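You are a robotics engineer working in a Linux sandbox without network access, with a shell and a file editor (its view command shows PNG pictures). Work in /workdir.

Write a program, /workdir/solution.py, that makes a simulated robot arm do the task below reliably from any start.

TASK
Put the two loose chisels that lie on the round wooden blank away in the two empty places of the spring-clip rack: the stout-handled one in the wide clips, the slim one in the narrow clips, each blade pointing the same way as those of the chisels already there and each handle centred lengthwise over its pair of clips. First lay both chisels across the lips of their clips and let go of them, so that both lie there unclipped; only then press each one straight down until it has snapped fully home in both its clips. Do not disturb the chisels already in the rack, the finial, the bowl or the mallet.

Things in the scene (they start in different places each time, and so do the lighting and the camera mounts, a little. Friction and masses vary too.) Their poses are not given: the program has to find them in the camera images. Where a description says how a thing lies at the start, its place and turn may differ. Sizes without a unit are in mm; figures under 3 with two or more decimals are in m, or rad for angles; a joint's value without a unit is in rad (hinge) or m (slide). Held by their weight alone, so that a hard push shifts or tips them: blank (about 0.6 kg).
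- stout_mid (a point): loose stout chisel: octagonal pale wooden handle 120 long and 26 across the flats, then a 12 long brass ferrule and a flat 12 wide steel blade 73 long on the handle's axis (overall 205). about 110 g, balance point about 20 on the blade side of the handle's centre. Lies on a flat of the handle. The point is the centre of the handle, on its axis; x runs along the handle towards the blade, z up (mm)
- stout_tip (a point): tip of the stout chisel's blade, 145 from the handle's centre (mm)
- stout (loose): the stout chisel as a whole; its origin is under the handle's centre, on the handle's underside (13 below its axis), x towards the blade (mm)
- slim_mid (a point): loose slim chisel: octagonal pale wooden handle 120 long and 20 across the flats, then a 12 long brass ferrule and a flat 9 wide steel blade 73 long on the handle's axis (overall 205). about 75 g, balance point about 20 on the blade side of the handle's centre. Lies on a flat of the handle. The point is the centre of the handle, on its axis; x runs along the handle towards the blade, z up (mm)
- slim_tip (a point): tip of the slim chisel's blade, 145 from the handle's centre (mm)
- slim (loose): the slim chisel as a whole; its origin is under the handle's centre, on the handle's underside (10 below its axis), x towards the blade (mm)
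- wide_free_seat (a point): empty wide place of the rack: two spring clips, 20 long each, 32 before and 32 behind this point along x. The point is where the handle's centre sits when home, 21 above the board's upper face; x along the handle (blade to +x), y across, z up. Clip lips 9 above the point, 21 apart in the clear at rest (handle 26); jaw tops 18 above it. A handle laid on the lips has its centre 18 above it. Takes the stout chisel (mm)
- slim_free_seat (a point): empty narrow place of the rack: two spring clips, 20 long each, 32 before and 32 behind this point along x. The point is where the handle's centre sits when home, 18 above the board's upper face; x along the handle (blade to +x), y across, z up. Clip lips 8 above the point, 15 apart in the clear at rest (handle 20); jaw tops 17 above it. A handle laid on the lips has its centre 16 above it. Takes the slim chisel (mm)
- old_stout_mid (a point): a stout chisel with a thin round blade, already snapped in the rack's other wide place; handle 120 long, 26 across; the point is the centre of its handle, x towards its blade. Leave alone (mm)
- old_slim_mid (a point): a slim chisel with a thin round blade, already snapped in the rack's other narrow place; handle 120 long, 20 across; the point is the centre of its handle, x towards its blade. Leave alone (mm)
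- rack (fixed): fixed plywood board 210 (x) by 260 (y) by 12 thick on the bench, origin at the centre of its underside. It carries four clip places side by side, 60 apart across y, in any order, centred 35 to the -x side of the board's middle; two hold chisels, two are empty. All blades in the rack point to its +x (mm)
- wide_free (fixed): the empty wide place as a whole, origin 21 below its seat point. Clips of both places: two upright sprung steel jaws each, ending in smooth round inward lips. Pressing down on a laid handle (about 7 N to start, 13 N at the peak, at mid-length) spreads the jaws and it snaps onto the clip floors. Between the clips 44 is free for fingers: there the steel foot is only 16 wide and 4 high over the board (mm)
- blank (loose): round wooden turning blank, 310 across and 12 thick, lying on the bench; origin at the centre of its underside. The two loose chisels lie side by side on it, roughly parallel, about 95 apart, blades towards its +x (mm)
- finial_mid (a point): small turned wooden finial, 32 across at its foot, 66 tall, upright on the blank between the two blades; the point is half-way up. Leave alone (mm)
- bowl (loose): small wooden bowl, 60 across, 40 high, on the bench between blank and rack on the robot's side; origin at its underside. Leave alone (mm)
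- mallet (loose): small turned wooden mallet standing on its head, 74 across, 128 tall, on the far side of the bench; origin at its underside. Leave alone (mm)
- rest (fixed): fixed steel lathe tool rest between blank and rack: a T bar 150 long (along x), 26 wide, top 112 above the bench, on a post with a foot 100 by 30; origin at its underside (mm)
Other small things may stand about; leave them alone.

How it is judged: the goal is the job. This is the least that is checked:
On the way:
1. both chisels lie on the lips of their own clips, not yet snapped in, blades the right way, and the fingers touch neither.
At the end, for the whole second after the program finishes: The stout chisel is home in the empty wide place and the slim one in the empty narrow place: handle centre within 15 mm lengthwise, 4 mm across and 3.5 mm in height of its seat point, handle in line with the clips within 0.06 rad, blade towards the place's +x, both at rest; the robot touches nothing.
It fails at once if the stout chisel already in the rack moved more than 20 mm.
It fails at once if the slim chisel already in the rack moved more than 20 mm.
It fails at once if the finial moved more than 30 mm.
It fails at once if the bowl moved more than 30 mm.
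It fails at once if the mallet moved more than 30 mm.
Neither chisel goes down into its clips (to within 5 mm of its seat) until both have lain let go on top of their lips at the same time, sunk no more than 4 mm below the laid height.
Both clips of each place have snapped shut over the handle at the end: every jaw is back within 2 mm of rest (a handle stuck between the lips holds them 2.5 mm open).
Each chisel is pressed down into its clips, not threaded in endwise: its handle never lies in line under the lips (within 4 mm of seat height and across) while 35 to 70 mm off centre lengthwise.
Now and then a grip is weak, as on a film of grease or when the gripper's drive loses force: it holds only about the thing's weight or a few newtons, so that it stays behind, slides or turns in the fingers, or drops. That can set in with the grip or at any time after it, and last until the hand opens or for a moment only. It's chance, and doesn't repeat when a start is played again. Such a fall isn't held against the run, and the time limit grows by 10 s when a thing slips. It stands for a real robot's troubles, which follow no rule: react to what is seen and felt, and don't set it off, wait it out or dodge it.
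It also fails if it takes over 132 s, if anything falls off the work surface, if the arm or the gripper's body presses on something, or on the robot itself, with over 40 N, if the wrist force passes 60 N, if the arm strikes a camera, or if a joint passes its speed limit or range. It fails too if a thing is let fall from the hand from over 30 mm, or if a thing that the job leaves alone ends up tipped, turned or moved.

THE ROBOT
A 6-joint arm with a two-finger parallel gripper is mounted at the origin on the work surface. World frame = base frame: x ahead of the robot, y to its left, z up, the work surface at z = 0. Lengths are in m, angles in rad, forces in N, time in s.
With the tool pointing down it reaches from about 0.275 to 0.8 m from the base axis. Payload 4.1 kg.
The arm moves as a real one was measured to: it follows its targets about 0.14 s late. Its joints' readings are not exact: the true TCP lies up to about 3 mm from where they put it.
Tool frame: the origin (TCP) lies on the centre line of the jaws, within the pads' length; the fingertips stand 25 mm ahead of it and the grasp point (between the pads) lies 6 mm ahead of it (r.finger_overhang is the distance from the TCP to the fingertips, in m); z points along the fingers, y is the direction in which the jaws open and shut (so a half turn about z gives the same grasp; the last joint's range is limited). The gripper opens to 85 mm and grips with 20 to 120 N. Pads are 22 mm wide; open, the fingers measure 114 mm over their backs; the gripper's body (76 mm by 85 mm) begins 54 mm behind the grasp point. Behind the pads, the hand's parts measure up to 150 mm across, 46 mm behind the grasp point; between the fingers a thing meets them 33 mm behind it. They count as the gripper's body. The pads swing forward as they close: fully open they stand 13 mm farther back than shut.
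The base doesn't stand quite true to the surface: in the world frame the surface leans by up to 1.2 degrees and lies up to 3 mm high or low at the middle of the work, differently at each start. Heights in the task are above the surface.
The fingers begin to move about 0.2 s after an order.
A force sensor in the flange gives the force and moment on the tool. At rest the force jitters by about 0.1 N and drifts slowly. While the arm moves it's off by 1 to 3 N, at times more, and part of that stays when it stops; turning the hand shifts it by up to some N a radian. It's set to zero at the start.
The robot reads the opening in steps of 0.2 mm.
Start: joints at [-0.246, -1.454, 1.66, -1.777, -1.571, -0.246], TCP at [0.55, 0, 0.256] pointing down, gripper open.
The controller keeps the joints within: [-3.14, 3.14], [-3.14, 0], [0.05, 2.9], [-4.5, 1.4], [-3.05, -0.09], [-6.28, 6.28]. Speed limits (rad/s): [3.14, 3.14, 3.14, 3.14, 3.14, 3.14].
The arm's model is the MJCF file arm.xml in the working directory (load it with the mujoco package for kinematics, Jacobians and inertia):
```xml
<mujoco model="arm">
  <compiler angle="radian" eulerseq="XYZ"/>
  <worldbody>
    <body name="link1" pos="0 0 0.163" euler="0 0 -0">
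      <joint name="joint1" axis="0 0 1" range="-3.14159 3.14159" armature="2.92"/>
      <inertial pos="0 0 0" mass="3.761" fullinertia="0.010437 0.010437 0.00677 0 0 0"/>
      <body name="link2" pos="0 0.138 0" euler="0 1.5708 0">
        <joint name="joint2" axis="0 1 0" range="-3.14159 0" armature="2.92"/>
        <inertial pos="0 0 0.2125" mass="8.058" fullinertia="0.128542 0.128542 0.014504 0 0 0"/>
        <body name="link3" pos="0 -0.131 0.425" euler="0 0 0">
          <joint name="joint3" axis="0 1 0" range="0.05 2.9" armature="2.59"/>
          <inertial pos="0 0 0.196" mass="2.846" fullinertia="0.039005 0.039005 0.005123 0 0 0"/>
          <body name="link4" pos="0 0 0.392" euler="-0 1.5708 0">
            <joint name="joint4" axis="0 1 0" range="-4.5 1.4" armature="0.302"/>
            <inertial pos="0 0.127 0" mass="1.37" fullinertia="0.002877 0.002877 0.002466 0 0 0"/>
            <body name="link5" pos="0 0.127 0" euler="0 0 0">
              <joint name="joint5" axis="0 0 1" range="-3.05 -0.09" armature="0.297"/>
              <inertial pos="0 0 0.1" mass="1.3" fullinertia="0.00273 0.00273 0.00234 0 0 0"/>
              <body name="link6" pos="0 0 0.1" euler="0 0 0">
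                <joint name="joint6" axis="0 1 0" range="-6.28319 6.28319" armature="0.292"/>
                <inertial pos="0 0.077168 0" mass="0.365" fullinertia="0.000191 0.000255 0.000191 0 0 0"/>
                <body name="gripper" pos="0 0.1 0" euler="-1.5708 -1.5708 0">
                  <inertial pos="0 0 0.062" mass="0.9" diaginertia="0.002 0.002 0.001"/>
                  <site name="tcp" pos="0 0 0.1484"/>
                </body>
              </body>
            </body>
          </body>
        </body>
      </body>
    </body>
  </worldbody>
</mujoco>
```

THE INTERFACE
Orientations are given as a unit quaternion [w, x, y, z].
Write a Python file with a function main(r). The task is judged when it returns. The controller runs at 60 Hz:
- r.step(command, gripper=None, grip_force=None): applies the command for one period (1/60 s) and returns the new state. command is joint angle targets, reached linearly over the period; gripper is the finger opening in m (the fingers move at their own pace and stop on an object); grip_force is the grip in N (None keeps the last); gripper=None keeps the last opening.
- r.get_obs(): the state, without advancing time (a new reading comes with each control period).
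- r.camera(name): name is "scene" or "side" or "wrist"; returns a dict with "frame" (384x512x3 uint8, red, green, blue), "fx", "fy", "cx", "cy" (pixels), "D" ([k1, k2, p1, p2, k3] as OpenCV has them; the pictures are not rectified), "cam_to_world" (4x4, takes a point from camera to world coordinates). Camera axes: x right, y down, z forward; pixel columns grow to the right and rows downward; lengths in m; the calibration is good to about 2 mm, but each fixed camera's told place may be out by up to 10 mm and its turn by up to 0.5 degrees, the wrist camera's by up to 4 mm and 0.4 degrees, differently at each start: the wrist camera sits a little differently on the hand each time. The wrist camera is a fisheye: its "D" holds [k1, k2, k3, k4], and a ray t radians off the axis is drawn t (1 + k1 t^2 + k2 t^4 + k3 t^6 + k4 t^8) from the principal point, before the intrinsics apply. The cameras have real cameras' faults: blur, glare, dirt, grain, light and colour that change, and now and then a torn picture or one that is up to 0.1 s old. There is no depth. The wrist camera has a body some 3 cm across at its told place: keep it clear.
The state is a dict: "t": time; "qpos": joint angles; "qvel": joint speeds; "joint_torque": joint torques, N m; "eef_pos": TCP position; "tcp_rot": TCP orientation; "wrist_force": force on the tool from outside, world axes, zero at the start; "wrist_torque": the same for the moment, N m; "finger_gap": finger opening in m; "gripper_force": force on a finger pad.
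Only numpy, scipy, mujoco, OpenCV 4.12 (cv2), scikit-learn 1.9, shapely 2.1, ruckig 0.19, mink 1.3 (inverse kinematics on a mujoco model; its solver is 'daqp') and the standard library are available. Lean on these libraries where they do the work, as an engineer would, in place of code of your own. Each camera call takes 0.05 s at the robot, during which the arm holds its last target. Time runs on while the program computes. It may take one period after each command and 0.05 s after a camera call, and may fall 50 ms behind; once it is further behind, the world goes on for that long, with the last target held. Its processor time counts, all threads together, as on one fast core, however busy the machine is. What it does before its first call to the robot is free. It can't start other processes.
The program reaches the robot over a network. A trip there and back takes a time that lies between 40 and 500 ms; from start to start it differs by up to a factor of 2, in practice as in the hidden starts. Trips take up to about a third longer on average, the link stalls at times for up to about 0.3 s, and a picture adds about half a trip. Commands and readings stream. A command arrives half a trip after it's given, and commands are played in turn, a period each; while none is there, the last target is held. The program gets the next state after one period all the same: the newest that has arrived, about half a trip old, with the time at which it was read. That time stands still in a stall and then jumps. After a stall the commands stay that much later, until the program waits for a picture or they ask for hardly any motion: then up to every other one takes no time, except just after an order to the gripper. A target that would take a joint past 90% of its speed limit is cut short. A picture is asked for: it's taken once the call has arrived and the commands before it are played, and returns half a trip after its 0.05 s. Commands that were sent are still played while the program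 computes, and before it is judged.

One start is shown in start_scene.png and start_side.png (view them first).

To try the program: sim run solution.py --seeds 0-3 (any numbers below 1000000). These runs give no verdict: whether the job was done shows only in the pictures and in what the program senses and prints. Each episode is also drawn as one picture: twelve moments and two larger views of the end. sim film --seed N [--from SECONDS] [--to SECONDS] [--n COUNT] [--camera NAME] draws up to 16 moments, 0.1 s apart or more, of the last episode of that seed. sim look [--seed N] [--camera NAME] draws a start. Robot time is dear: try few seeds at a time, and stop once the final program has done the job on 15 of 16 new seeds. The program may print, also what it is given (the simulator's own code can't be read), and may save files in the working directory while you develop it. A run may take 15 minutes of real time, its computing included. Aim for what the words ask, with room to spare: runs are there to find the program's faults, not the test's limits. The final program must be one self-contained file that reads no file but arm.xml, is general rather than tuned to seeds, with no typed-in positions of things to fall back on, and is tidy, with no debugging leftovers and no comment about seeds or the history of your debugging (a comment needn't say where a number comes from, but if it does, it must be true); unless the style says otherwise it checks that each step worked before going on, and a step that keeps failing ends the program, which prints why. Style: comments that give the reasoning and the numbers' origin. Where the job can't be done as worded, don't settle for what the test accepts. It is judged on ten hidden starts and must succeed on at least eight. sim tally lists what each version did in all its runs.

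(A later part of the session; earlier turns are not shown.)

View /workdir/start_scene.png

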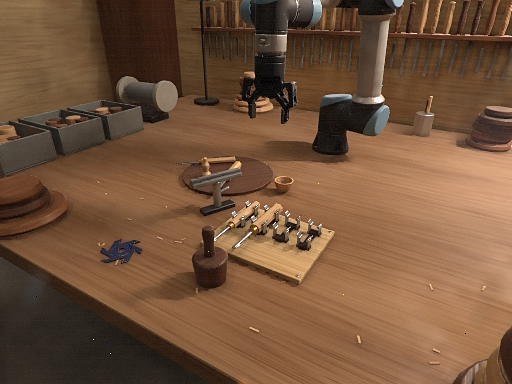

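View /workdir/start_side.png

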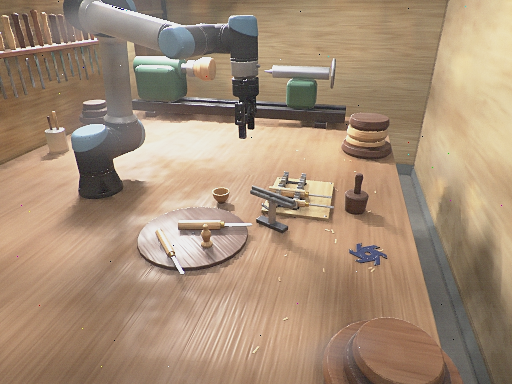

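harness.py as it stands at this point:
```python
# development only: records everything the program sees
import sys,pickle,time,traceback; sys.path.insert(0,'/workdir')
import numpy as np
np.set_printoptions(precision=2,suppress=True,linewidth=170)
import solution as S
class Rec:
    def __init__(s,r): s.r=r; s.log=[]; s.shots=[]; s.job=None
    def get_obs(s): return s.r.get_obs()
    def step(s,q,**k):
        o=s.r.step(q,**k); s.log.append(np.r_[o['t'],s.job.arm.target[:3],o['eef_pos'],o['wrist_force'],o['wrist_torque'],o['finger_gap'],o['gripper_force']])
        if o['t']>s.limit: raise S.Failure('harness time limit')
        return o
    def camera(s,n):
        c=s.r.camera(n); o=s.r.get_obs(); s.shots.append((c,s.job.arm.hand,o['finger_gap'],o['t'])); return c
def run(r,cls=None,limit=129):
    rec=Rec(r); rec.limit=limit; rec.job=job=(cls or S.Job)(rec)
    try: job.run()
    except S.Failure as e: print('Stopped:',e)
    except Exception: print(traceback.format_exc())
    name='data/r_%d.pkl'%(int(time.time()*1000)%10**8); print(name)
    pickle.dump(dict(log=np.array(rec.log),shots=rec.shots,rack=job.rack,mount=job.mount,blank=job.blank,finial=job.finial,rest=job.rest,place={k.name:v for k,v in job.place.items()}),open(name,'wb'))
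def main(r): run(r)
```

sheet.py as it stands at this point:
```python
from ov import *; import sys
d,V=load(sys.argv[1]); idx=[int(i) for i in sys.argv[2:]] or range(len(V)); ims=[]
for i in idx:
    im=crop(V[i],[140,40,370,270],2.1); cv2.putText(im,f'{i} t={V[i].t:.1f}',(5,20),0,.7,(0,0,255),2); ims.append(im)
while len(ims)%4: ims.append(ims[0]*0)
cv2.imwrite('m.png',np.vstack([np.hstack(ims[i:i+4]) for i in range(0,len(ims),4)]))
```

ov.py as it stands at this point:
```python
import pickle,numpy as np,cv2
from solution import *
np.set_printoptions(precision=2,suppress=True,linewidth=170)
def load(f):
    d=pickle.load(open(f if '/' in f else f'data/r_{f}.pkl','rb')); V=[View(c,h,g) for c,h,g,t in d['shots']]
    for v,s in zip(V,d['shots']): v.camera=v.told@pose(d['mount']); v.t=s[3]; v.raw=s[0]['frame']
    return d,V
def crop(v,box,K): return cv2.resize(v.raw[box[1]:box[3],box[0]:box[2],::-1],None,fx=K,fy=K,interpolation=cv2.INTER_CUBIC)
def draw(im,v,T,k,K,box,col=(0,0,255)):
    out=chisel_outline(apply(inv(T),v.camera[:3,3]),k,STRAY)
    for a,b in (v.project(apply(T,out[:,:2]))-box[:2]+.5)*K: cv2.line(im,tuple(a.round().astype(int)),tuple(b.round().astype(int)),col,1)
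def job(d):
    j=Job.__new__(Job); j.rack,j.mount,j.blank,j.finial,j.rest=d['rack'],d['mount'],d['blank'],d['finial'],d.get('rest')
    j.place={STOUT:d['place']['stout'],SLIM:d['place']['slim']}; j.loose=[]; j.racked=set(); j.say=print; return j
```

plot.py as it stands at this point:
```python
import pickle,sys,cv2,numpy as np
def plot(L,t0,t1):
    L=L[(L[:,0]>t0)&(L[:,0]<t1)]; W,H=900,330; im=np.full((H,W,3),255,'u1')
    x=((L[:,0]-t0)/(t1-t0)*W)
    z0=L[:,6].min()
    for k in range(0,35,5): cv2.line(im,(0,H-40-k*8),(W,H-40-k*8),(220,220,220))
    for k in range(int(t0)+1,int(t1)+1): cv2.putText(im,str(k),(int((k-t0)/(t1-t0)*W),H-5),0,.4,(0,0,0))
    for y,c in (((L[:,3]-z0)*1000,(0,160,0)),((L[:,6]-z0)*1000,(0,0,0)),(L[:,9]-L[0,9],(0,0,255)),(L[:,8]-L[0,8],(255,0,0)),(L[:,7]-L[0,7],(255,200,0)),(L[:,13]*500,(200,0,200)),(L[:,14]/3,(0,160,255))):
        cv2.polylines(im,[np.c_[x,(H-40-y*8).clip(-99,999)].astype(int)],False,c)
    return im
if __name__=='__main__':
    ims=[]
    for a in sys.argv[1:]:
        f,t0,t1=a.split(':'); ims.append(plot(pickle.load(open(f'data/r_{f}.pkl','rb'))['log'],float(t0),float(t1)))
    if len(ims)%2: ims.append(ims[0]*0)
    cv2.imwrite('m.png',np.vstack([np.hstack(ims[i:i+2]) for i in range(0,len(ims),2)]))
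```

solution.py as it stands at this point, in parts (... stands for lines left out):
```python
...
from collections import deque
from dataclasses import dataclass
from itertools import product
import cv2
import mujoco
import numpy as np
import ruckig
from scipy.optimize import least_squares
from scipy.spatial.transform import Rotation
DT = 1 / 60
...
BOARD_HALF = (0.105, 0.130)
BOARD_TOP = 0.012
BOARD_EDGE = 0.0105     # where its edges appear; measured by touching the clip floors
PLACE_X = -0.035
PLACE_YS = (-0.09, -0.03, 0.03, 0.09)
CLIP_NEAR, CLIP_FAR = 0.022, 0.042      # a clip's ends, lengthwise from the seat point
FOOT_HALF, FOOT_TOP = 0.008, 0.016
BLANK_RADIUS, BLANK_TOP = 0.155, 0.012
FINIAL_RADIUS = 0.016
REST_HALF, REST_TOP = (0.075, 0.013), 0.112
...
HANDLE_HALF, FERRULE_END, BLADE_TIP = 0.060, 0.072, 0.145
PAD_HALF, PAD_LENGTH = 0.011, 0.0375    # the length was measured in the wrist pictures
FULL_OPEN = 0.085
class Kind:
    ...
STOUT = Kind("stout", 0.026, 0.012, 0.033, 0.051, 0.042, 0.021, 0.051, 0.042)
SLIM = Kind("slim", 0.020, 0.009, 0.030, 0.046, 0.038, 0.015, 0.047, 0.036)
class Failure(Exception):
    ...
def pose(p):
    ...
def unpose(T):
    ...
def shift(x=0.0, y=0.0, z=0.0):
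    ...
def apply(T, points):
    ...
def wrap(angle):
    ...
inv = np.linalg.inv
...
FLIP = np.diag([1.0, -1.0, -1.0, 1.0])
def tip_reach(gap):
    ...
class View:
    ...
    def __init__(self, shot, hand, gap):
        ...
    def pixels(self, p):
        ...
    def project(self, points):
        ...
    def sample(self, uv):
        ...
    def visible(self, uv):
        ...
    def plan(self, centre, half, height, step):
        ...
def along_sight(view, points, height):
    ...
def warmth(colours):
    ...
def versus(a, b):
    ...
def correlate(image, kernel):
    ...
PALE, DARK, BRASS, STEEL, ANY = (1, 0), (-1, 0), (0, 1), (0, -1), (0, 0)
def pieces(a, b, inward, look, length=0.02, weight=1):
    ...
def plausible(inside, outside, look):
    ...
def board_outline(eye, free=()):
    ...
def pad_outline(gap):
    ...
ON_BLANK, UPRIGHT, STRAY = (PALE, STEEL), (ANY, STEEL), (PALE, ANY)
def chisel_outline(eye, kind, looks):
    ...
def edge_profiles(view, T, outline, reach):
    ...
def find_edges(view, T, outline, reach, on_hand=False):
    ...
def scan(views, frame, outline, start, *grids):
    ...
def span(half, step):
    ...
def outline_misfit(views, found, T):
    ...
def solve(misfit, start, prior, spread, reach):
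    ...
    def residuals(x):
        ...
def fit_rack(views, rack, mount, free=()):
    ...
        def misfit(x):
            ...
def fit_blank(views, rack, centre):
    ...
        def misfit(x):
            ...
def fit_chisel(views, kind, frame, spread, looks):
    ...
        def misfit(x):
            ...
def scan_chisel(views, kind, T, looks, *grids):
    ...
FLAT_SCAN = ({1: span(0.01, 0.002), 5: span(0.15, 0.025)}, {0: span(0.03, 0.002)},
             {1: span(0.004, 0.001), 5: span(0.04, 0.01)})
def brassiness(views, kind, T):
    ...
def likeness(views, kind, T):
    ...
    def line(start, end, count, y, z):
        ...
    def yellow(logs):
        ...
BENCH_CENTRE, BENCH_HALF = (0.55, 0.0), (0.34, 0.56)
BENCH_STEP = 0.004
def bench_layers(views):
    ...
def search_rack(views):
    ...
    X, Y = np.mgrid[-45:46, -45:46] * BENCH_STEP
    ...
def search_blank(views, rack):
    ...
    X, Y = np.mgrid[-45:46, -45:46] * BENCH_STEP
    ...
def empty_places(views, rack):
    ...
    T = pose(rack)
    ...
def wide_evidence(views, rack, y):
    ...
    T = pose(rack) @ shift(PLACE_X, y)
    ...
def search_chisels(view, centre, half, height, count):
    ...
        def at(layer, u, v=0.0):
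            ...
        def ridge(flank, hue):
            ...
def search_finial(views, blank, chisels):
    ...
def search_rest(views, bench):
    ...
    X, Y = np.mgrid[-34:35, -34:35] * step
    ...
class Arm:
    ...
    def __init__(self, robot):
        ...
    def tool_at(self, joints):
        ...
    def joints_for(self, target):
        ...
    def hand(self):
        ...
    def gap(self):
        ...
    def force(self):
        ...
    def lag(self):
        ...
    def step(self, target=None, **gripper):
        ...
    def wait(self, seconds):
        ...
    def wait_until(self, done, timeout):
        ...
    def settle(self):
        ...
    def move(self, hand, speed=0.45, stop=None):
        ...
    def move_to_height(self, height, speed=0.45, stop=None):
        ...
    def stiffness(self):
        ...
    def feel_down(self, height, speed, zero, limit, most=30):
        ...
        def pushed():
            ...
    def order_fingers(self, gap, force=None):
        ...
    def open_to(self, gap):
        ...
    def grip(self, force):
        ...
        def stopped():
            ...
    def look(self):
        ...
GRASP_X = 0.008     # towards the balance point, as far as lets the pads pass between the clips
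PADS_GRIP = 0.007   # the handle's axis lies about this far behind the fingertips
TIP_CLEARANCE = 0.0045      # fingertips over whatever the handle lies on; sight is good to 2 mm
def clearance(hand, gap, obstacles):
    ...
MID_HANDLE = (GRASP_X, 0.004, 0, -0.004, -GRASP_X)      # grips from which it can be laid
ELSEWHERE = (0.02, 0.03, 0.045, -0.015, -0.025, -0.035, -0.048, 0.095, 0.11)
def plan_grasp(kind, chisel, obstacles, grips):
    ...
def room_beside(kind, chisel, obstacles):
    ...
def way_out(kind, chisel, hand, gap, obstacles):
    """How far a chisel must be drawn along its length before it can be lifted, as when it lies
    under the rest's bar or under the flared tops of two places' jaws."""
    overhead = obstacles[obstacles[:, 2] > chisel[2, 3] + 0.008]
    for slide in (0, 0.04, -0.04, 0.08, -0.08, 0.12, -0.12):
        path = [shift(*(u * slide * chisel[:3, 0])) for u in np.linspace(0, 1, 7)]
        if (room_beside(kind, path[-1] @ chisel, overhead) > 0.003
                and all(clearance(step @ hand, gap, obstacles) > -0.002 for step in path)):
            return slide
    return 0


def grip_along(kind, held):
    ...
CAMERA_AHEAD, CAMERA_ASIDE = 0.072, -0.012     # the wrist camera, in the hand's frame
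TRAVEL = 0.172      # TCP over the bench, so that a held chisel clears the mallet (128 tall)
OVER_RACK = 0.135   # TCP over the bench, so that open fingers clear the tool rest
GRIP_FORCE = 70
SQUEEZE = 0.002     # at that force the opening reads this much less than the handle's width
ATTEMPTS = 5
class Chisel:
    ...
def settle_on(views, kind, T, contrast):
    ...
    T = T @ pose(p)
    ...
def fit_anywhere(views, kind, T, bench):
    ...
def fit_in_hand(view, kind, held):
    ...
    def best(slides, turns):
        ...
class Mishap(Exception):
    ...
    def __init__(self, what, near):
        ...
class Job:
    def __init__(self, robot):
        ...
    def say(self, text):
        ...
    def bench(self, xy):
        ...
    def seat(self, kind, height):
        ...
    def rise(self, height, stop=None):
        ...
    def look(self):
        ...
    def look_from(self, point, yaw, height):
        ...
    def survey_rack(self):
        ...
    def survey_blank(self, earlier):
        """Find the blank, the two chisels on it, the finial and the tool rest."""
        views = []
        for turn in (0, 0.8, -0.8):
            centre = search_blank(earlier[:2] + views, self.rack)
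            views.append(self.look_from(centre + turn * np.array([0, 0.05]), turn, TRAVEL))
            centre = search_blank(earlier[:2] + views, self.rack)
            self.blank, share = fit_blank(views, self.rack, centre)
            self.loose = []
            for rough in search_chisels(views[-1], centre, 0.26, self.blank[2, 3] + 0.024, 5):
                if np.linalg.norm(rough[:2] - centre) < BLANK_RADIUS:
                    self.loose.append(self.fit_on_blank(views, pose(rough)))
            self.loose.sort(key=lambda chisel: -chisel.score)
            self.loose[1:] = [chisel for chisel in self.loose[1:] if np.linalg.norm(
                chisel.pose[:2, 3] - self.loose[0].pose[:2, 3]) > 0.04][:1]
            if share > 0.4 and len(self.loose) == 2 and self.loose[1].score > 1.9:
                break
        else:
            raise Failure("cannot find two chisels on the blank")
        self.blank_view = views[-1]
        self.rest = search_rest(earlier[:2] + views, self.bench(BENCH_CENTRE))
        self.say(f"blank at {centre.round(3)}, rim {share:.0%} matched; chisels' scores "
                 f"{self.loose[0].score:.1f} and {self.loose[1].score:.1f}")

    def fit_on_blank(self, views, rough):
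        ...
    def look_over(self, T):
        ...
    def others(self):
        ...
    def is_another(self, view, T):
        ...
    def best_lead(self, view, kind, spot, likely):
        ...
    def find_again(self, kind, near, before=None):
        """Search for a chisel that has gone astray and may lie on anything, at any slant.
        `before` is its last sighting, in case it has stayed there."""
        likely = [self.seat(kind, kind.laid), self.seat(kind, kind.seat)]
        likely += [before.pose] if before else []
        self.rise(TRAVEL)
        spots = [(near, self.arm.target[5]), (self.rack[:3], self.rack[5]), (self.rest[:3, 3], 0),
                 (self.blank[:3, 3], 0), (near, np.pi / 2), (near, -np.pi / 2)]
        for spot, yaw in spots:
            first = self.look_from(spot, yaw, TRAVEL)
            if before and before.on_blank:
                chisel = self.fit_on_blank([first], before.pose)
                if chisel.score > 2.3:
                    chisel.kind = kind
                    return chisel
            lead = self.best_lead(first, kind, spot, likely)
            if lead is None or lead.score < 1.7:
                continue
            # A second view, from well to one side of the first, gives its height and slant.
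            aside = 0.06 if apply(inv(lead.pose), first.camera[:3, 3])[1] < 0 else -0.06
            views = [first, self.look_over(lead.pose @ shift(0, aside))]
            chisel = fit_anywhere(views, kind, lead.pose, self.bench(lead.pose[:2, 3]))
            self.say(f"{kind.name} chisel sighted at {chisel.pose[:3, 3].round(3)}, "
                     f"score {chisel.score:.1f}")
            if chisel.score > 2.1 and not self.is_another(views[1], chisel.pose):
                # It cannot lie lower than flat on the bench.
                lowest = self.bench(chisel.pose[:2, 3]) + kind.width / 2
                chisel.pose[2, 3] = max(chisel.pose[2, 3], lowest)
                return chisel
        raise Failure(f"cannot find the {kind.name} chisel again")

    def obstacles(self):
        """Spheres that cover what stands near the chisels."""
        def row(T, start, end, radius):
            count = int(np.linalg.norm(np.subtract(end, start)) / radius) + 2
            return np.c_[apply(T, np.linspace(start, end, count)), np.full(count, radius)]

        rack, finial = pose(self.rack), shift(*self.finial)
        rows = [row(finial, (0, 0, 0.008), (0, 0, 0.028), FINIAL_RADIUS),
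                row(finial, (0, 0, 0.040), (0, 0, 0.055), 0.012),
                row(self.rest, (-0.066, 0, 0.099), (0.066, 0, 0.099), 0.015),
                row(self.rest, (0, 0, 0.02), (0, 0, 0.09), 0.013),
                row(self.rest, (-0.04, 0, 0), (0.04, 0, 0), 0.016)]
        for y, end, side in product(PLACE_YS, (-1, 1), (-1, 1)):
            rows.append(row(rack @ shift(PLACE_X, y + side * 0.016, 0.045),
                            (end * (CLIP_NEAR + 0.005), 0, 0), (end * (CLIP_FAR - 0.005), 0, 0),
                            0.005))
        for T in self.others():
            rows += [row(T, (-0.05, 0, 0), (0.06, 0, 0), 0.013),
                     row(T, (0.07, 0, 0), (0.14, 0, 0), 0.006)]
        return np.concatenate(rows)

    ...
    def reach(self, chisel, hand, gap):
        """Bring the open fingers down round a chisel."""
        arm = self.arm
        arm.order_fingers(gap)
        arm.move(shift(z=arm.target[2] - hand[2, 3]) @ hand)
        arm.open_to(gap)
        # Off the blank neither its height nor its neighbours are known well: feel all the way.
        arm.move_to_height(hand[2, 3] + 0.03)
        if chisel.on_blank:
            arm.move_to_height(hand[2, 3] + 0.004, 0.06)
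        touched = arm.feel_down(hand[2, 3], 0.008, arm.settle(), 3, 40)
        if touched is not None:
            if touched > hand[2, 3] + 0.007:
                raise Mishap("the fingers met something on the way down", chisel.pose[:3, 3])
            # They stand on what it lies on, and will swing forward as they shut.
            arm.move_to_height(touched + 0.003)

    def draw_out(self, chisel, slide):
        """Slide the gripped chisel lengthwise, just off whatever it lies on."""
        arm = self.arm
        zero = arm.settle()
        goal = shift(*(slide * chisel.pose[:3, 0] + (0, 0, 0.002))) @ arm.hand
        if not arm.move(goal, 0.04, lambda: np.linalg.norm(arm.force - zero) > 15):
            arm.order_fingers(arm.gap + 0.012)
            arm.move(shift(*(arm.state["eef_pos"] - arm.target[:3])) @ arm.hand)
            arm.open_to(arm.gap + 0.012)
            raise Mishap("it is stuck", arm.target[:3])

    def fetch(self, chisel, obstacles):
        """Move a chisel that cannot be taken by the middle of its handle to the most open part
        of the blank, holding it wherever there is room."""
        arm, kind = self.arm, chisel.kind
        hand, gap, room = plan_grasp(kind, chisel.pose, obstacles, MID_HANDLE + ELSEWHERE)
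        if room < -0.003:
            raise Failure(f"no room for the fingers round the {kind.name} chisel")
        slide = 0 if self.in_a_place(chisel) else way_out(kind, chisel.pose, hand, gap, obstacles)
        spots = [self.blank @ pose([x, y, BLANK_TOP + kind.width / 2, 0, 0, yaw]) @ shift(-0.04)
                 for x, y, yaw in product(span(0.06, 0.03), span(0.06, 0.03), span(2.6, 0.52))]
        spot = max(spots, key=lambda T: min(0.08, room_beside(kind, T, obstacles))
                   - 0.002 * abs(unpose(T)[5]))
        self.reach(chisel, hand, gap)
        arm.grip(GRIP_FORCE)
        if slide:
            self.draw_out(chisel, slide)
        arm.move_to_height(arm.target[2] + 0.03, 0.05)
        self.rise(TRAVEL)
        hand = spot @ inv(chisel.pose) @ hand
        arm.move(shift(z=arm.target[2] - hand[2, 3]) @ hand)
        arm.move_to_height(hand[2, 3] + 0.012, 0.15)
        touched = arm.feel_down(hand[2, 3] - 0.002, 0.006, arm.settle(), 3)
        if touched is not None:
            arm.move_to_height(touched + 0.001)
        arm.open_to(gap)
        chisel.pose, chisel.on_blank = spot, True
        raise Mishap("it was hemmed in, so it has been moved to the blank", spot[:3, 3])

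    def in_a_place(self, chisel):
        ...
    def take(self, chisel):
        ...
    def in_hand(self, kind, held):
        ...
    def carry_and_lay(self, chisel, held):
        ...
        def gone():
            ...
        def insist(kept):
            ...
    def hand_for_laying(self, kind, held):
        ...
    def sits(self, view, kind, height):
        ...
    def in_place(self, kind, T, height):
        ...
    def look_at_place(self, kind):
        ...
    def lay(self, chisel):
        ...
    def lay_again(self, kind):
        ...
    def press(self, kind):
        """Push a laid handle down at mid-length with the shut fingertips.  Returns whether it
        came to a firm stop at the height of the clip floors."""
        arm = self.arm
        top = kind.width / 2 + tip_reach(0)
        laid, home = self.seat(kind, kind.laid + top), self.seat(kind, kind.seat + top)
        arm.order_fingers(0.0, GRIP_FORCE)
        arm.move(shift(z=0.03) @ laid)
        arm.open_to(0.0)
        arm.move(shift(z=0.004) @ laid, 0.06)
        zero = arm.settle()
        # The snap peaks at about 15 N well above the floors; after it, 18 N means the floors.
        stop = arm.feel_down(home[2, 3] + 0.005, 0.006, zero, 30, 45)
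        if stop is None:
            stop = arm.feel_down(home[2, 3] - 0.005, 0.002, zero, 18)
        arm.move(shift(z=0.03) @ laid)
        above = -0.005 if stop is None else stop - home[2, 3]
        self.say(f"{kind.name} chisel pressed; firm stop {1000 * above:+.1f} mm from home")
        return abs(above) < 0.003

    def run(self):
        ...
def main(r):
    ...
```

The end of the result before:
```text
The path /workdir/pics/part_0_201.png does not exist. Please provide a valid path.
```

```bash
cd /workdir; python - <<'E'
s=open('part3.py').read()
s=s.replace('''                # It cannot lie lower than flat on the bench.
                lowest = self.bench(chisel.pose[:2, 3]) + kind.width / 2
                chisel.pose[2, 3] = max(chisel.pose[2, 3], lowest)
                return chisel
''','''                return self.grounded(chisel)
''')
s=s.replace('''    def obstacles(self):''','''    def grounded(self, chisel):
        """Correct a sighting for what is known: nothing lies in the bench, board or blank, and
        a chisel that is nearly flat on one of them is flat."""
        x, y, z, _, pitch, yaw = unpose(inv(pose(self.rack)) @ chisel.pose)
        floor = chisel.kind.width / 2
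        if abs(x) < BOARD_HALF[0] and abs(y) < BOARD_HALF[1]:
            floor += BOARD_TOP
        elif np.linalg.norm(chisel.pose[:2, 3] - self.blank[:2, 3]) < BLANK_RADIUS:
            floor += BLANK_TOP
        if z < floor + 0.003 and abs(pitch) < 0.08:
            pitch = 0
        chisel.pose = pose(self.rack) @ pose([x, y, max(z, floor), 0, pitch, yaw])
        return chisel

    def obstacles(self):''')
s=s.replace("arm.settle(), 3, 40)","arm.settle(), 3)").replace("zero, 30, 45)","zero, 28, 40)")
s=s.replace("shift(*(slide * chisel.pose[:3, 0] + (0, 0, 0.002)))","shift(*(slide * chisel.pose[:2, 0]), 0.004)")
s=s.replace("shift(*(u * slide * chisel[:3, 0]))","shift(*(u * slide * chisel[:2, 0]))")
s=s.replace("self.loose[1].score > 1.9:","self.loose[1].score > (2.2 if turn == 0 else 1.95):")
open('part3.py','w').write(s)
E
cat part1.py part2.py part3.py > solution.py; sim run harness.py --seeds 300-307 | grep -v -E "lies on its lips|drawn"
```

```text
seed 300: ran (73.33 s, 1.68 s of it while the program computed)
  peaks (forces smoothed over 0.04 s; joint_speed as a share of its limit): {'wrist_N': 27.47, 'joint_speed': 0.63}
  printed:
      7.1 s  rack at [ 0.53 -0.28], outline 95% matched; wide place -0.09, narrow -0.03 (margin 1.06)
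     10.0 s  blank at [0.54 0.12], rim 63% matched; chisels' scores 2.6 and 2.6
     16.6 s  holding the stout chisel (37 mm of room)
     28.1 s  stout chisel seen [ 0.7  0.3 -1.4] mm, pitch +0.011 and yaw -0.001 from its place
     36.4 s  holding the slim chisel (21 mm of room)
     49.3 s  slim chisel seen [ 1.6  0.3 -0.5] mm, pitch +0.013 and yaw -0.002 from its place
     50.5 s  stout chisel seen [ 0.4  0.2 -0.2] mm, pitch +0.003 and yaw -0.001 from its place
     50.5 s  slim chisel seen [ 1.3  0.8 -1.6] mm, pitch +0.030 and yaw -0.006 from its place
     59.8 s  stout chisel pressed; firm stop +0.6 mm from home
     68.8 s  slim chisel pressed; firm stop +0.2 mm from home
     70.5 s  stout chisel seen [0.8 0.5 0.1] mm, pitch +0.009 and yaw -0.001 from its place
     71.8 s  slim chisel seen [ 1.8  0.4 -0.5] mm, pitch +0.007 and yaw +0.001 from its place
     71.8 s  both chisels are home
    data/r_24552444.pkl
seed 301: ran (91.79 s, 1.93 s of it while the program computed)
  peaks (forces smoothed over 0.04 s; joint_speed as a share of its limit): {'wrist_N': 31.95, 'joint_speed': 0.69}
  printed:
      7.9 s  rack at [ 0.48 -0.32], outline 95% matched; wide place +0.09, narrow +0.03 (margin 0.77)
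     11.2 s  blank at [0.52 0.23], rim 81% matched; chisels' scores 2.8 and 2.8
     19.8 s  holding the slim chisel (31 mm of room)
     21.1 s  it has slid 2 mm and turned 0.16 rad
     21.1 s  slim chisel: it slipped out of the fingers
     28.8 s  holding the slim chisel (30 mm of room)
     42.2 s  slim chisel seen [ 1.   0.3 -0.6] mm, pitch +0.020 and yaw -0.007 from its place
     50.4 s  holding the stout chisel (2 mm of room)
     63.4 s  stout chisel seen [-1.1  0.4 -0.1] mm, pitch +0.013 and yaw -0.000 from its place
     64.7 s  stout chisel seen [-0.7  0.6  0.3] mm, pitch +0.010 and yaw -0.002 from its place
     64.7 s  slim chisel seen [ 1.3 -0.1 -2.8] mm, pitch +0.010 and yaw +0.001 from its place
     76.3 s  stout chisel pressed; firm stop -0.9 mm from home
     86.7 s  slim chisel pressed; firm stop -0.8 mm from home
     88.6 s  stout chisel seen [-3.1 -2.3 -0.5] mm, pitch +0.006 and yaw +0.012 from its place
     90.1 s  slim chisel seen [-0.3 -1.5 -0.9] mm, pitch +0.022 and yaw +0.009 from its place
     90.1 s  both chisels are home
    data/r_24598033.pkl
seed 302: ran (73.35 s, 1.68 s of it while the program computed)
  peaks (forces smoothed over 0.04 s; joint_speed as a share of its limit): {'wrist_N': 28.91, 'joint_speed': 0.63}
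  printed:
      7.4 s  rack at [ 0.48 -0.32], outline 91% matched; wide place -0.03, narrow +0.03 (margin 1.21)
     10.7 s  blank at [0.51 0.24], rim 82% matched; chisels' scores 2.8 and 2.6
     17.3 s  holding the stout chisel (48 mm of room)
     28.4 s  stout chisel seen [ 0.7  0.1 -1.1] mm, pitch +0.011 and yaw +0.001 from its place
     36.3 s  holding the slim chisel (62 mm of room)
     49.1 s  slim chisel seen [ 0.2  0.3 -2.9] mm, pitch +0.003 and yaw -0.005 from its place
     50.3 s  stout chisel seen [ 0.5 -0.  -1.2] mm, pitch +0.004 and yaw -0.002 from its place
     50.3 s  slim chisel seen [ 0.7  0.3 -1.1] mm, pitch -0.001 and yaw -0.007 from its place
     59.8 s  stout chisel pressed; firm stop +0.1 mm from home
     68.7 s  slim chisel pressed; firm stop -0.1 mm from home
     70.5 s  stout chisel seen [-1.1  0.6 -0.6] mm, pitch -0.001 and yaw -0.003 from its place
     71.8 s  slim chisel seen [-1.8  0.6 -2.7] mm, pitch +0.006 and yaw -0.005 from its place
     71.8 s  both chisels are home
    data/r_24556482.pkl
seed 303: ran (117.01 s, 2.91 s of it while the program computed)
  peaks (forces smoothed over 0.04 s; joint_speed as a share of its limit): {'wrist_N': 28.74, 'joint_speed': 0.7}
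  printed:
      7.3 s  rack at [ 0.49 -0.26], outline 98% matched; wide place +0.09, narrow -0.03 (margin 0.92)
     10.1 s  blank at [0.51 0.18], rim 82% matched; chisels' scores 2.8 and 2.4
     17.0 s  holding the stout chisel (51 mm of room)
     28.8 s  stout chisel seen [0.9 0.2 0.3] mm, pitch +0.004 and yaw -0.001 from its place
     47.8 s  slim chisel: it was hemmed in, so it has been moved to the blank
     54.0 s  slim chisel sighted at [0.54 0.26 0.02], score 3.0
     71.4 s  slim chisel: it was hemmed in, so it has been moved to the blank
     78.7 s  holding the slim chisel (65 mm of room)
     91.2 s  slim chisel seen [ 1.   0.4 -0.2] mm, pitch +0.001 and yaw -0.003 from its place
     92.6 s  stout chisel seen [1.6 0.2 0.4] mm, pitch +0.015 and yaw -0.002 from its place
     92.6 s  slim chisel seen [ 1.  -0.  -0.3] mm, pitch +0.005 and yaw +0.002 from its place
    102.7 s  stout chisel pressed; firm stop +0.2 mm from home
    111.9 s  slim chisel pressed; firm stop +0.6 mm from home
    113.9 s  stout chisel seen [ 0.9 -0.3  0.8] mm, pitch +0.004 and yaw -0.002 from its place
    115.4 s  slim chisel seen [ 1.2 -0.2  1.3] mm, pitch -0.008 and yaw +0.002 from its place
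    115.4 s  both chisels are home
    data/r_24618690.pkl
seed 304: ran (83.78 s, 1.58 s of it while the program computed)
  peaks (forces smoothed over 0.04 s; joint_speed as a share of its limit): {'wrist_N': 31.53, 'joint_speed': 0.72}
  printed:
      7.8 s  rack at [0.44 0.23], outline 97% matched; wide place -0.03, narrow +0.03 (margin 1.05)
     10.9 s  blank at [ 0.45 -0.2 ], rim 81% matched; chisels' scores 2.7 and 2.7
     19.1 s  holding the stout chisel (27 mm of room)
     32.1 s  stout chisel seen [ 0.8  0.6 -0.9] mm, pitch +0.004 and yaw +0.001 from its place
     40.6 s  holding the slim chisel (43 mm of room)
     54.0 s  slim chisel seen [ 1.4  0.6 -0.5] mm, pitch +0.009 and yaw -0.003 from its place
     55.5 s  stout chisel seen [ 0.9  0.3 -0.7] mm, pitch +0.009 and yaw -0.000 from its place
     55.5 s  slim chisel seen [ 1.4  0.8 -0.8] mm, pitch +0.003 and yaw -0.000 from its place
     67.7 s  stout chisel pressed; firm stop +0.2 mm from home
     78.5 s  slim chisel pressed; firm stop +0.1 mm from home
     80.5 s  stout chisel seen [-0.5 -0.4  0.1] mm, pitch +0.017 and yaw +0.004 from its place
     82.1 s  slim chisel seen [ 0.1  0.2 -1.3] mm, pitch +0.003 and yaw +0.002 from its place
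     82.1 s  both chisels are home
    data/r_24656959.pkl
seed 305: ran (76.11 s, 2.48 s of it while the program computed)
  peaks (forces smoothed over 0.04 s; joint_speed as a share of its limit): {'wrist_N': 29.93, 'joint_speed': 0.68}
  printed:
      6.7 s  rack at [ 0.47 -0.14], outline 99% matched; wide place -0.09, narrow +0.09 (margin 1.11)
     11.6 s  blank at [0.48 0.2 ], rim 79% matched; chisels' scores 2.6 and 2.2
     18.9 s  holding the stout chisel (9 mm of room)
     30.6 s  stout chisel seen [ 0.8 -0.1 -0.3] mm, pitch +0.015 and yaw +0.001 from its place
     38.3 s  holding the slim chisel (65 mm of room)
     51.2 s  slim chisel seen [ 1.5 -0.1 -0.8] mm, pitch +0.006 and yaw +0.003 from its place
     52.5 s  stout chisel seen [ 3.1 -0.4 -3.8] mm, pitch -0.007 and yaw -0.001 from its place
     52.5 s  slim chisel seen [ 1.6  0.5 -1.3] mm, pitch +0.018 and yaw +0.007 from its place
     61.5 s  stout chisel pressed; firm stop +0.9 mm from home
     71.0 s  slim chisel pressed; firm stop +0.5 mm from home
     73.0 s  stout chisel seen [0.6 0.1 1. ] mm, pitch +0.012 and yaw +0.003 from its place
     74.6 s  slim chisel seen [ 2.3 -0.3  0.3] mm, pitch -0.007 and yaw +0.008 from its place
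     74.6 s  both chisels are home
    data/r_24650220.pkl
seed 306: ran (85.68 s, 1.81 s of it while the program computed)
  peaks (forces smoothed over 0.04 s; joint_speed as a share of its limit): {'wrist_N': 29.91, 'joint_speed': 0.67}
  printed:
      7.8 s  rack at [ 0.58 -0.25], outline 98% matched; wide place -0.03, narrow +0.03 (margin 1.00)
     10.9 s  blank at [0.55 0.16], rim 60% matched; chisels' scores 2.7 and 2.6
     18.5 s  holding the slim chisel (61 mm of room)
     19.8 s  slim chisel: it slipped out of the fingers
     27.2 s  holding the slim chisel (61 mm of room)
     38.5 s  slim chisel seen [-0.1  0.3 -1.1] mm, pitch -0.002 and yaw +0.003 from its place
     47.4 s  holding the stout chisel (86 mm of room)
     59.1 s  stout chisel seen [-0.2  0.  -0.9] mm, pitch +0.002 and yaw +0.004 from its place
     60.5 s  stout chisel seen [ 0.1  0.1 -0.9] mm, pitch +0.004 and yaw +0.002 from its place
     60.5 s  slim chisel seen [ 0.1  0.7 -1.3] mm, pitch +0.007 and yaw +0.005 from its place
     70.8 s  stout chisel pressed; firm stop +0.0 mm from home
     80.6 s  slim chisel pressed; firm stop -0.3 mm from home
     82.5 s  stout chisel seen [-1.9  0.1 -1.1] mm, pitch -0.005 and yaw +0.003 from its place
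     84.0 s  slim chisel seen [-1.   0.2 -1.7] mm, pitch +0.008 and yaw +0.006 from its place
     84.0 s  both chisels are home
    data/r_24708260.pkl
seed 307: ran (78.35 s, 1.57 s of it while the program computed)
  peaks (forces smoothed over 0.04 s; joint_speed as a share of its limit): {'wrist_N': 30.36, 'joint_speed': 0.65}
  printed:
      7.1 s  rack at [0.48 0.12], outline 94% matched; wide place +0.03, narrow +0.09 (margin 0.92)
      9.9 s  blank at [ 0.45 -0.22], rim 75% matched; chisels' scores 2.8 and 2.7
     17.1 s  holding the slim chisel (41 mm of room)
     30.4 s  slim chisel seen [ 0.9  0.1 -0.8] mm, pitch -0.002 and yaw +0.003 from its place
     38.2 s  holding the stout chisel (57 mm of room)
     50.9 s  stout chisel seen [ 1.1  0.2 -0.3] mm, pitch -0.005 and yaw +0.003 from its place
     52.2 s  stout chisel seen [ 1.3 -0.2 -1.2] mm, pitch -0.015 and yaw +0.003 from its place
     52.2 s  slim chisel seen [0.7 0.1 0.2] mm, pitch +0.010 and yaw -0.001 from its place
     63.2 s  stout chisel pressed; firm stop -0.8 mm from home
     73.6 s  slim chisel pressed; firm stop -0.9 mm from home
     75.4 s  stout chisel seen [-0.2  0.2  0.5] mm, pitch -0.008 and yaw -0.010 from its place
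     76.8 s  slim chisel seen [-0.4 -0.1 -1.1] mm, pitch +0.006 and yaw -0.013 from its place
     76.8 s  both chisels are home
    data/r_24715645.pkl
8 run
```

```bash
cd /workdir; python sheet.py 24618690 4 5 9 10 11 12 13 14; python - <<'E'
from ov import *
def local(v,rack):
    T=pose(rack); x=np.zeros(7)
    for reach in (4,2):
        found=[find_edges(v,T@pose(x),board_outline(apply(inv(T),v.camera[:3,3])),reach)]
        x=solve(lambda x: outline_misfit([v],found,T@pose(x))+x[6],x,0,np.array([.003,.003,.002,.003,.003,.005,.3]),reach)
    return x[:6]*1000
for f in ('24598033','24556482','24708260','24715645'):
    d,V=load(f); print(f)
    for i,v in enumerate(V):
        if np.linalg.norm(v.camera[:2,3]-d['rack'][:2])<.13: print(i,round(v.t,1),round(v.gap,3),local(v,d['rack']))
d,V=load('24618690'); j=job(d); print(d['finial'])
for i in (4,9,10,11,12,13):
    v=V[i]; C=sorted([j.fit_on_blank([v],pose(r)) for r in search_chisels(v,j.blank[:2,3],.26,j.blank[2,3]+.024,3)],key=lambda c:-c.score)
    for c in C[:2]:
        if c.score>2.2: print(i,c.kind.name,unpose(c.pose),apply(inv(c.pose),d['finial'])*1000,plan_grasp(c.kind,c.pose,j.obstacles(),MID_HANDLE)[1:])
E
```

View /workdir/m.png

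```text
24598033
1 3.9 0.085 [-0.03  0.18 -0.04  0.61  0.34 -0.62]
2 5.8 0.085 [ 0.04  0.12  0.44 -0.02  0.57  0.09]
3 7.9 0.085 [-0.09  0.13  0.04 -0.81 -0.12 -0.95]
9 33.4 0.018 [-0.1   0.3   0.02  0.11 -0.04 -0.8 ]
10 42.2 0.085 [ 0.02  0.28  0.01  0.55 -0.57  0.63]
13 55.2 0.024 [-0.1   0.76  1.03 -0.69 -1.52 -0.85]
14 63.4 0.085 [-0.06  0.48 -0.14 -0.53 -1.26 -0.15]
15 64.7 0.085 [-0.05  0.32  0.21 -1.25 -0.28 -0.43]
16 88.6 0.085 [-0.09  0.48 -0.06 -0.25 -1.32 -0.18]
17 90.1 0.085 [ 0.06  0.32  0.12 -0.11 -0.69  0.48]
24556482
1 3.8 0.085 [ 0.03  0.07 -0.12 -0.   -0.19 -0.44]
2 5.5 0.085 [-0.06  0.16  0.1  -0.18 -0.46  1.06]
3 7.4 0.085 [ 0.    0.11 -0.08 -0.51  0.41 -0.92]
7 21.5 0.024 [-0.31  0.34 -0.23 -0.05 -0.02 -1.06]
8 28.4 0.085 [-0.14  0.39  0.04  0.22 -0.15 -1.52]
11 40.6 0.018 [-0.24  0.08 -0.31 -0.03 -0.07 -0.61]
12 49.0 0.085 [-0.23  0.18 -0.24 -0.76 -1.07 -1.56]
13 50.3 0.085 [-0.11  0.15  0.03 -0.08 -0.18 -0.18]
14 70.5 0.085 [-0.1   0.32  0.11  0.48 -0.21 -1.22]
15 71.8 0.085 [-0.17  0.21 -0.16 -0.95 -0.93 -1.15]
24708260
1 3.8 0.085 [-0.01  0.03  0.38  0.36  0.32  0.68]
2 5.7 0.085 [-0.05  0.19  0.25  0.39 -0.14 -0.32]
3 7.7 0.085 [-0.05  0.01  0.14 -0.45  0.15 -0.72]
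9 31.7 0.017 [-0.38  0.05 -0.07  0.05 -0.19 -0.96]
10 38.5 0.085 [-0.2   0.24  0.03 -1.65 -0.69 -2.16]
13 52.7 0.024 [-0.03  0.4  -0.19  0.13 -0.11 -0.79]
14 59.1 0.085 [-0.2   0.44 -0.03  0.07  0.44 -2.25]
15 60.5 0.085 [-0.21  0.09  0.29 -0.88 -0.57 -2.38]
16 82.5 0.085 [-0.46  0.4  -0.03 -0.22  0.44 -2.44]
17 84.0 0.085 [-0.35  0.16  0.14 -1.17 -0.64 -2.24]
24715645
1 3.3 0.085 [-0.02  0.1  -0.42  0.39  0.13 -0.79]
2 5.1 0.085 [ 0.02 -0.    0.24 -0.63  0.78  0.33]
3 7.0 0.085 [ 0.01  0.11 -0.05 -0.79 -0.22 -0.4 ]
7 21.4 0.018 [-0.04  0.05 -0.02  0.02 -0.27 -1.52]
8 30.4 0.085 [ 0.24  0.17 -0.5   1.14 -1.27 -0.59]
11 42.3 0.024 [-0.17  0.02 -0.23  0.04 -0.31 -0.99]
12 50.9 0.085 [-0.05  0.11 -0.16 -0.03 -0.6  -0.89]
13 52.2 0.085 [-0.07  0.06  0.18 -0.48  0.2   0.33]
14 75.3 0.085 [-0.09  0.06 -0.16  0.25 -0.57 -0.39]
15 76.8 0.085 [ 0.15  0.25 -0.48  1.27 -1.3   0.03]
[0.57 0.23 0.01]
4 stout [0.55 0.11 0.02 0.   0.   0.57] [ 74.5   94.97 -12.96] (0.042, np.float64(0.05112420813633167))
4 slim [ 0.54  0.26  0.02 -0.   -0.   -2.76] [-13.37  36.71  -9.84] (0.034, np.float64(-0.0020821028284211673))
9 slim [ 0.54  0.26  0.02 -0.   -0.   -2.76] [-13.95  36.26  -9.96] (0.034, np.float64(-0.00168329839734359))
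10 slim [ 0.54  0.26  0.02 -0.   -0.   -2.76] [-13.59  36.71  -9.93] (0.034, np.float64(-0.0018704466777346145))
11 slim [ 0.54  0.26  0.02 -0.   -0.   -2.77] [-14.    36.37  -9.84] (0.034, np.float64(-0.0016371451782919693))
12 slim [ 0.41  0.13  0.02 -0.    0.   -0.1 ] [142.94 113.93 -10.29] (0.042, np.float64(0.06475573604328742))
```

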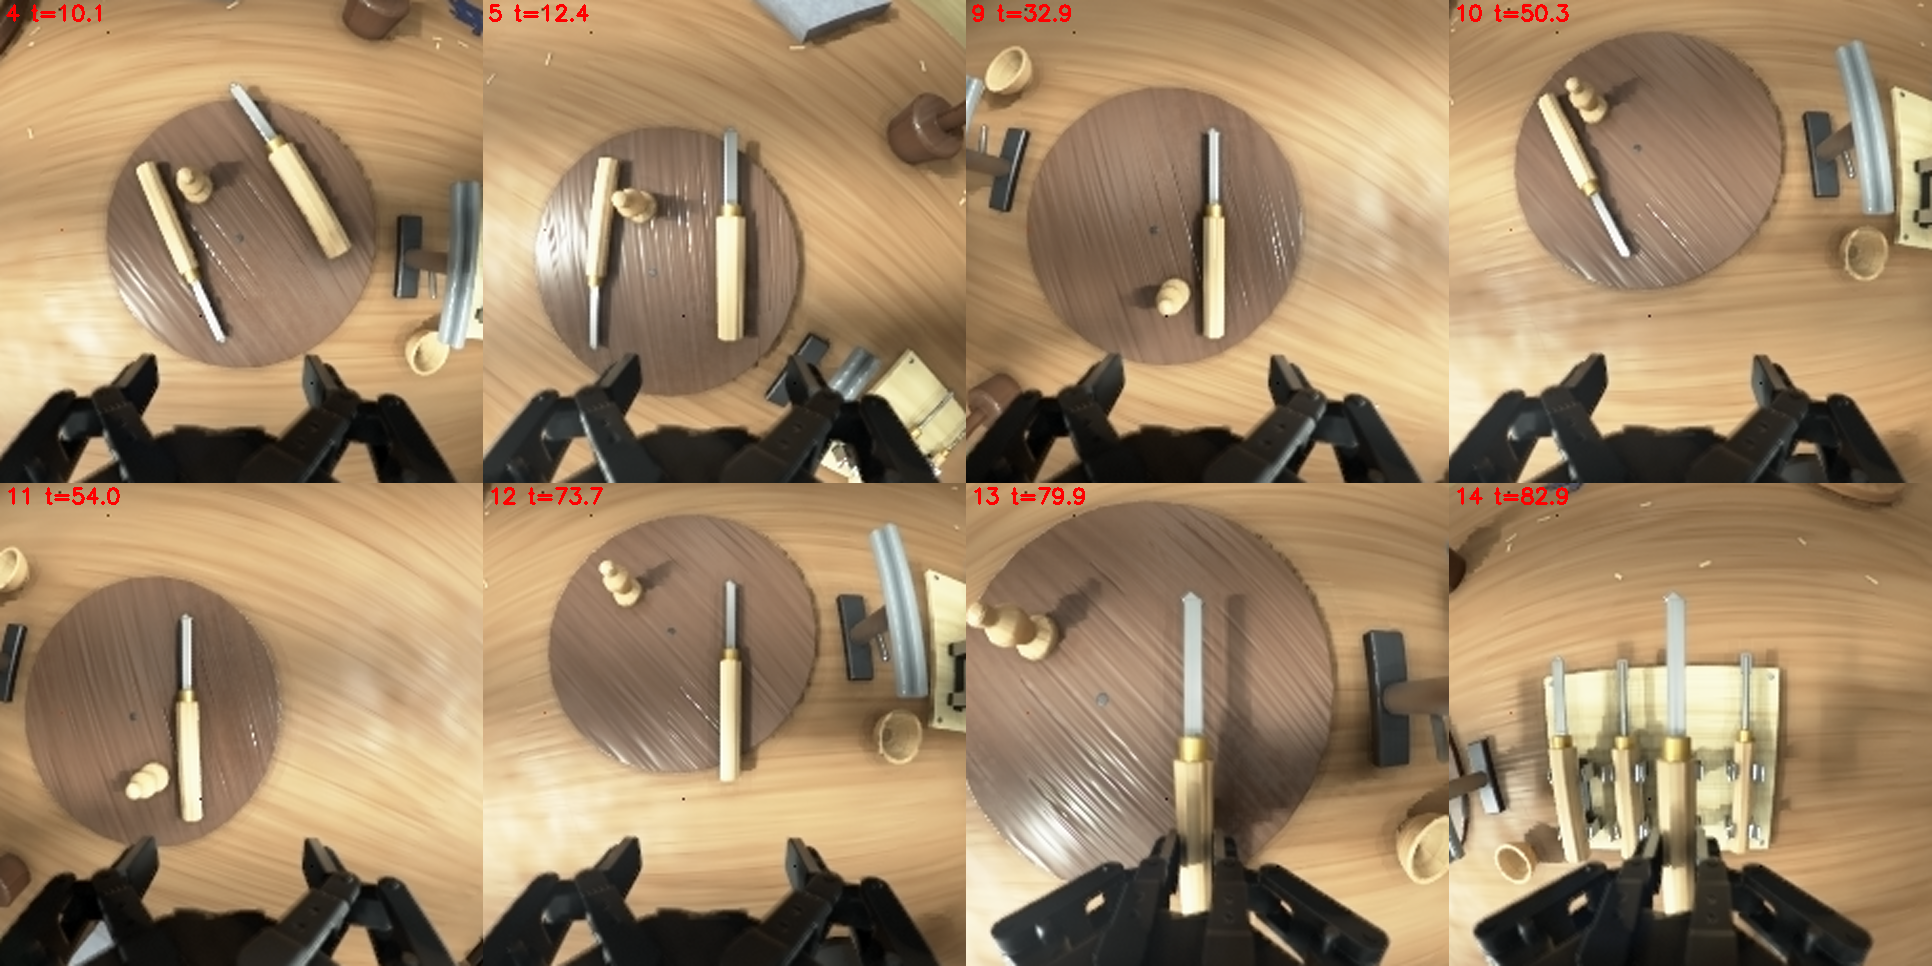

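```bash
cd /workdir; python plot.py 24618690:36:44 24618690:60:68 24598033:66:77 24598033:77:88; cp m.png m1.png; python - <<'E'
from ov import *
d,V=load('24598033'); j=job(d); ims=[]; box=np.array([215,70,300,215]); K=6
for i,k,h in ((14,STOUT,STOUT.laid),(16,STOUT,STOUT.seat),(17,SLIM,SLIM.seat)):
    im=crop(V[i],box,K); draw(im,V[i],j.seat(k,h),k,K,box); ims.append(im)
cv2.imwrite('m.png',np.hstack(ims))
E
```

View /workdir/m.png

View /workdir/m1.png

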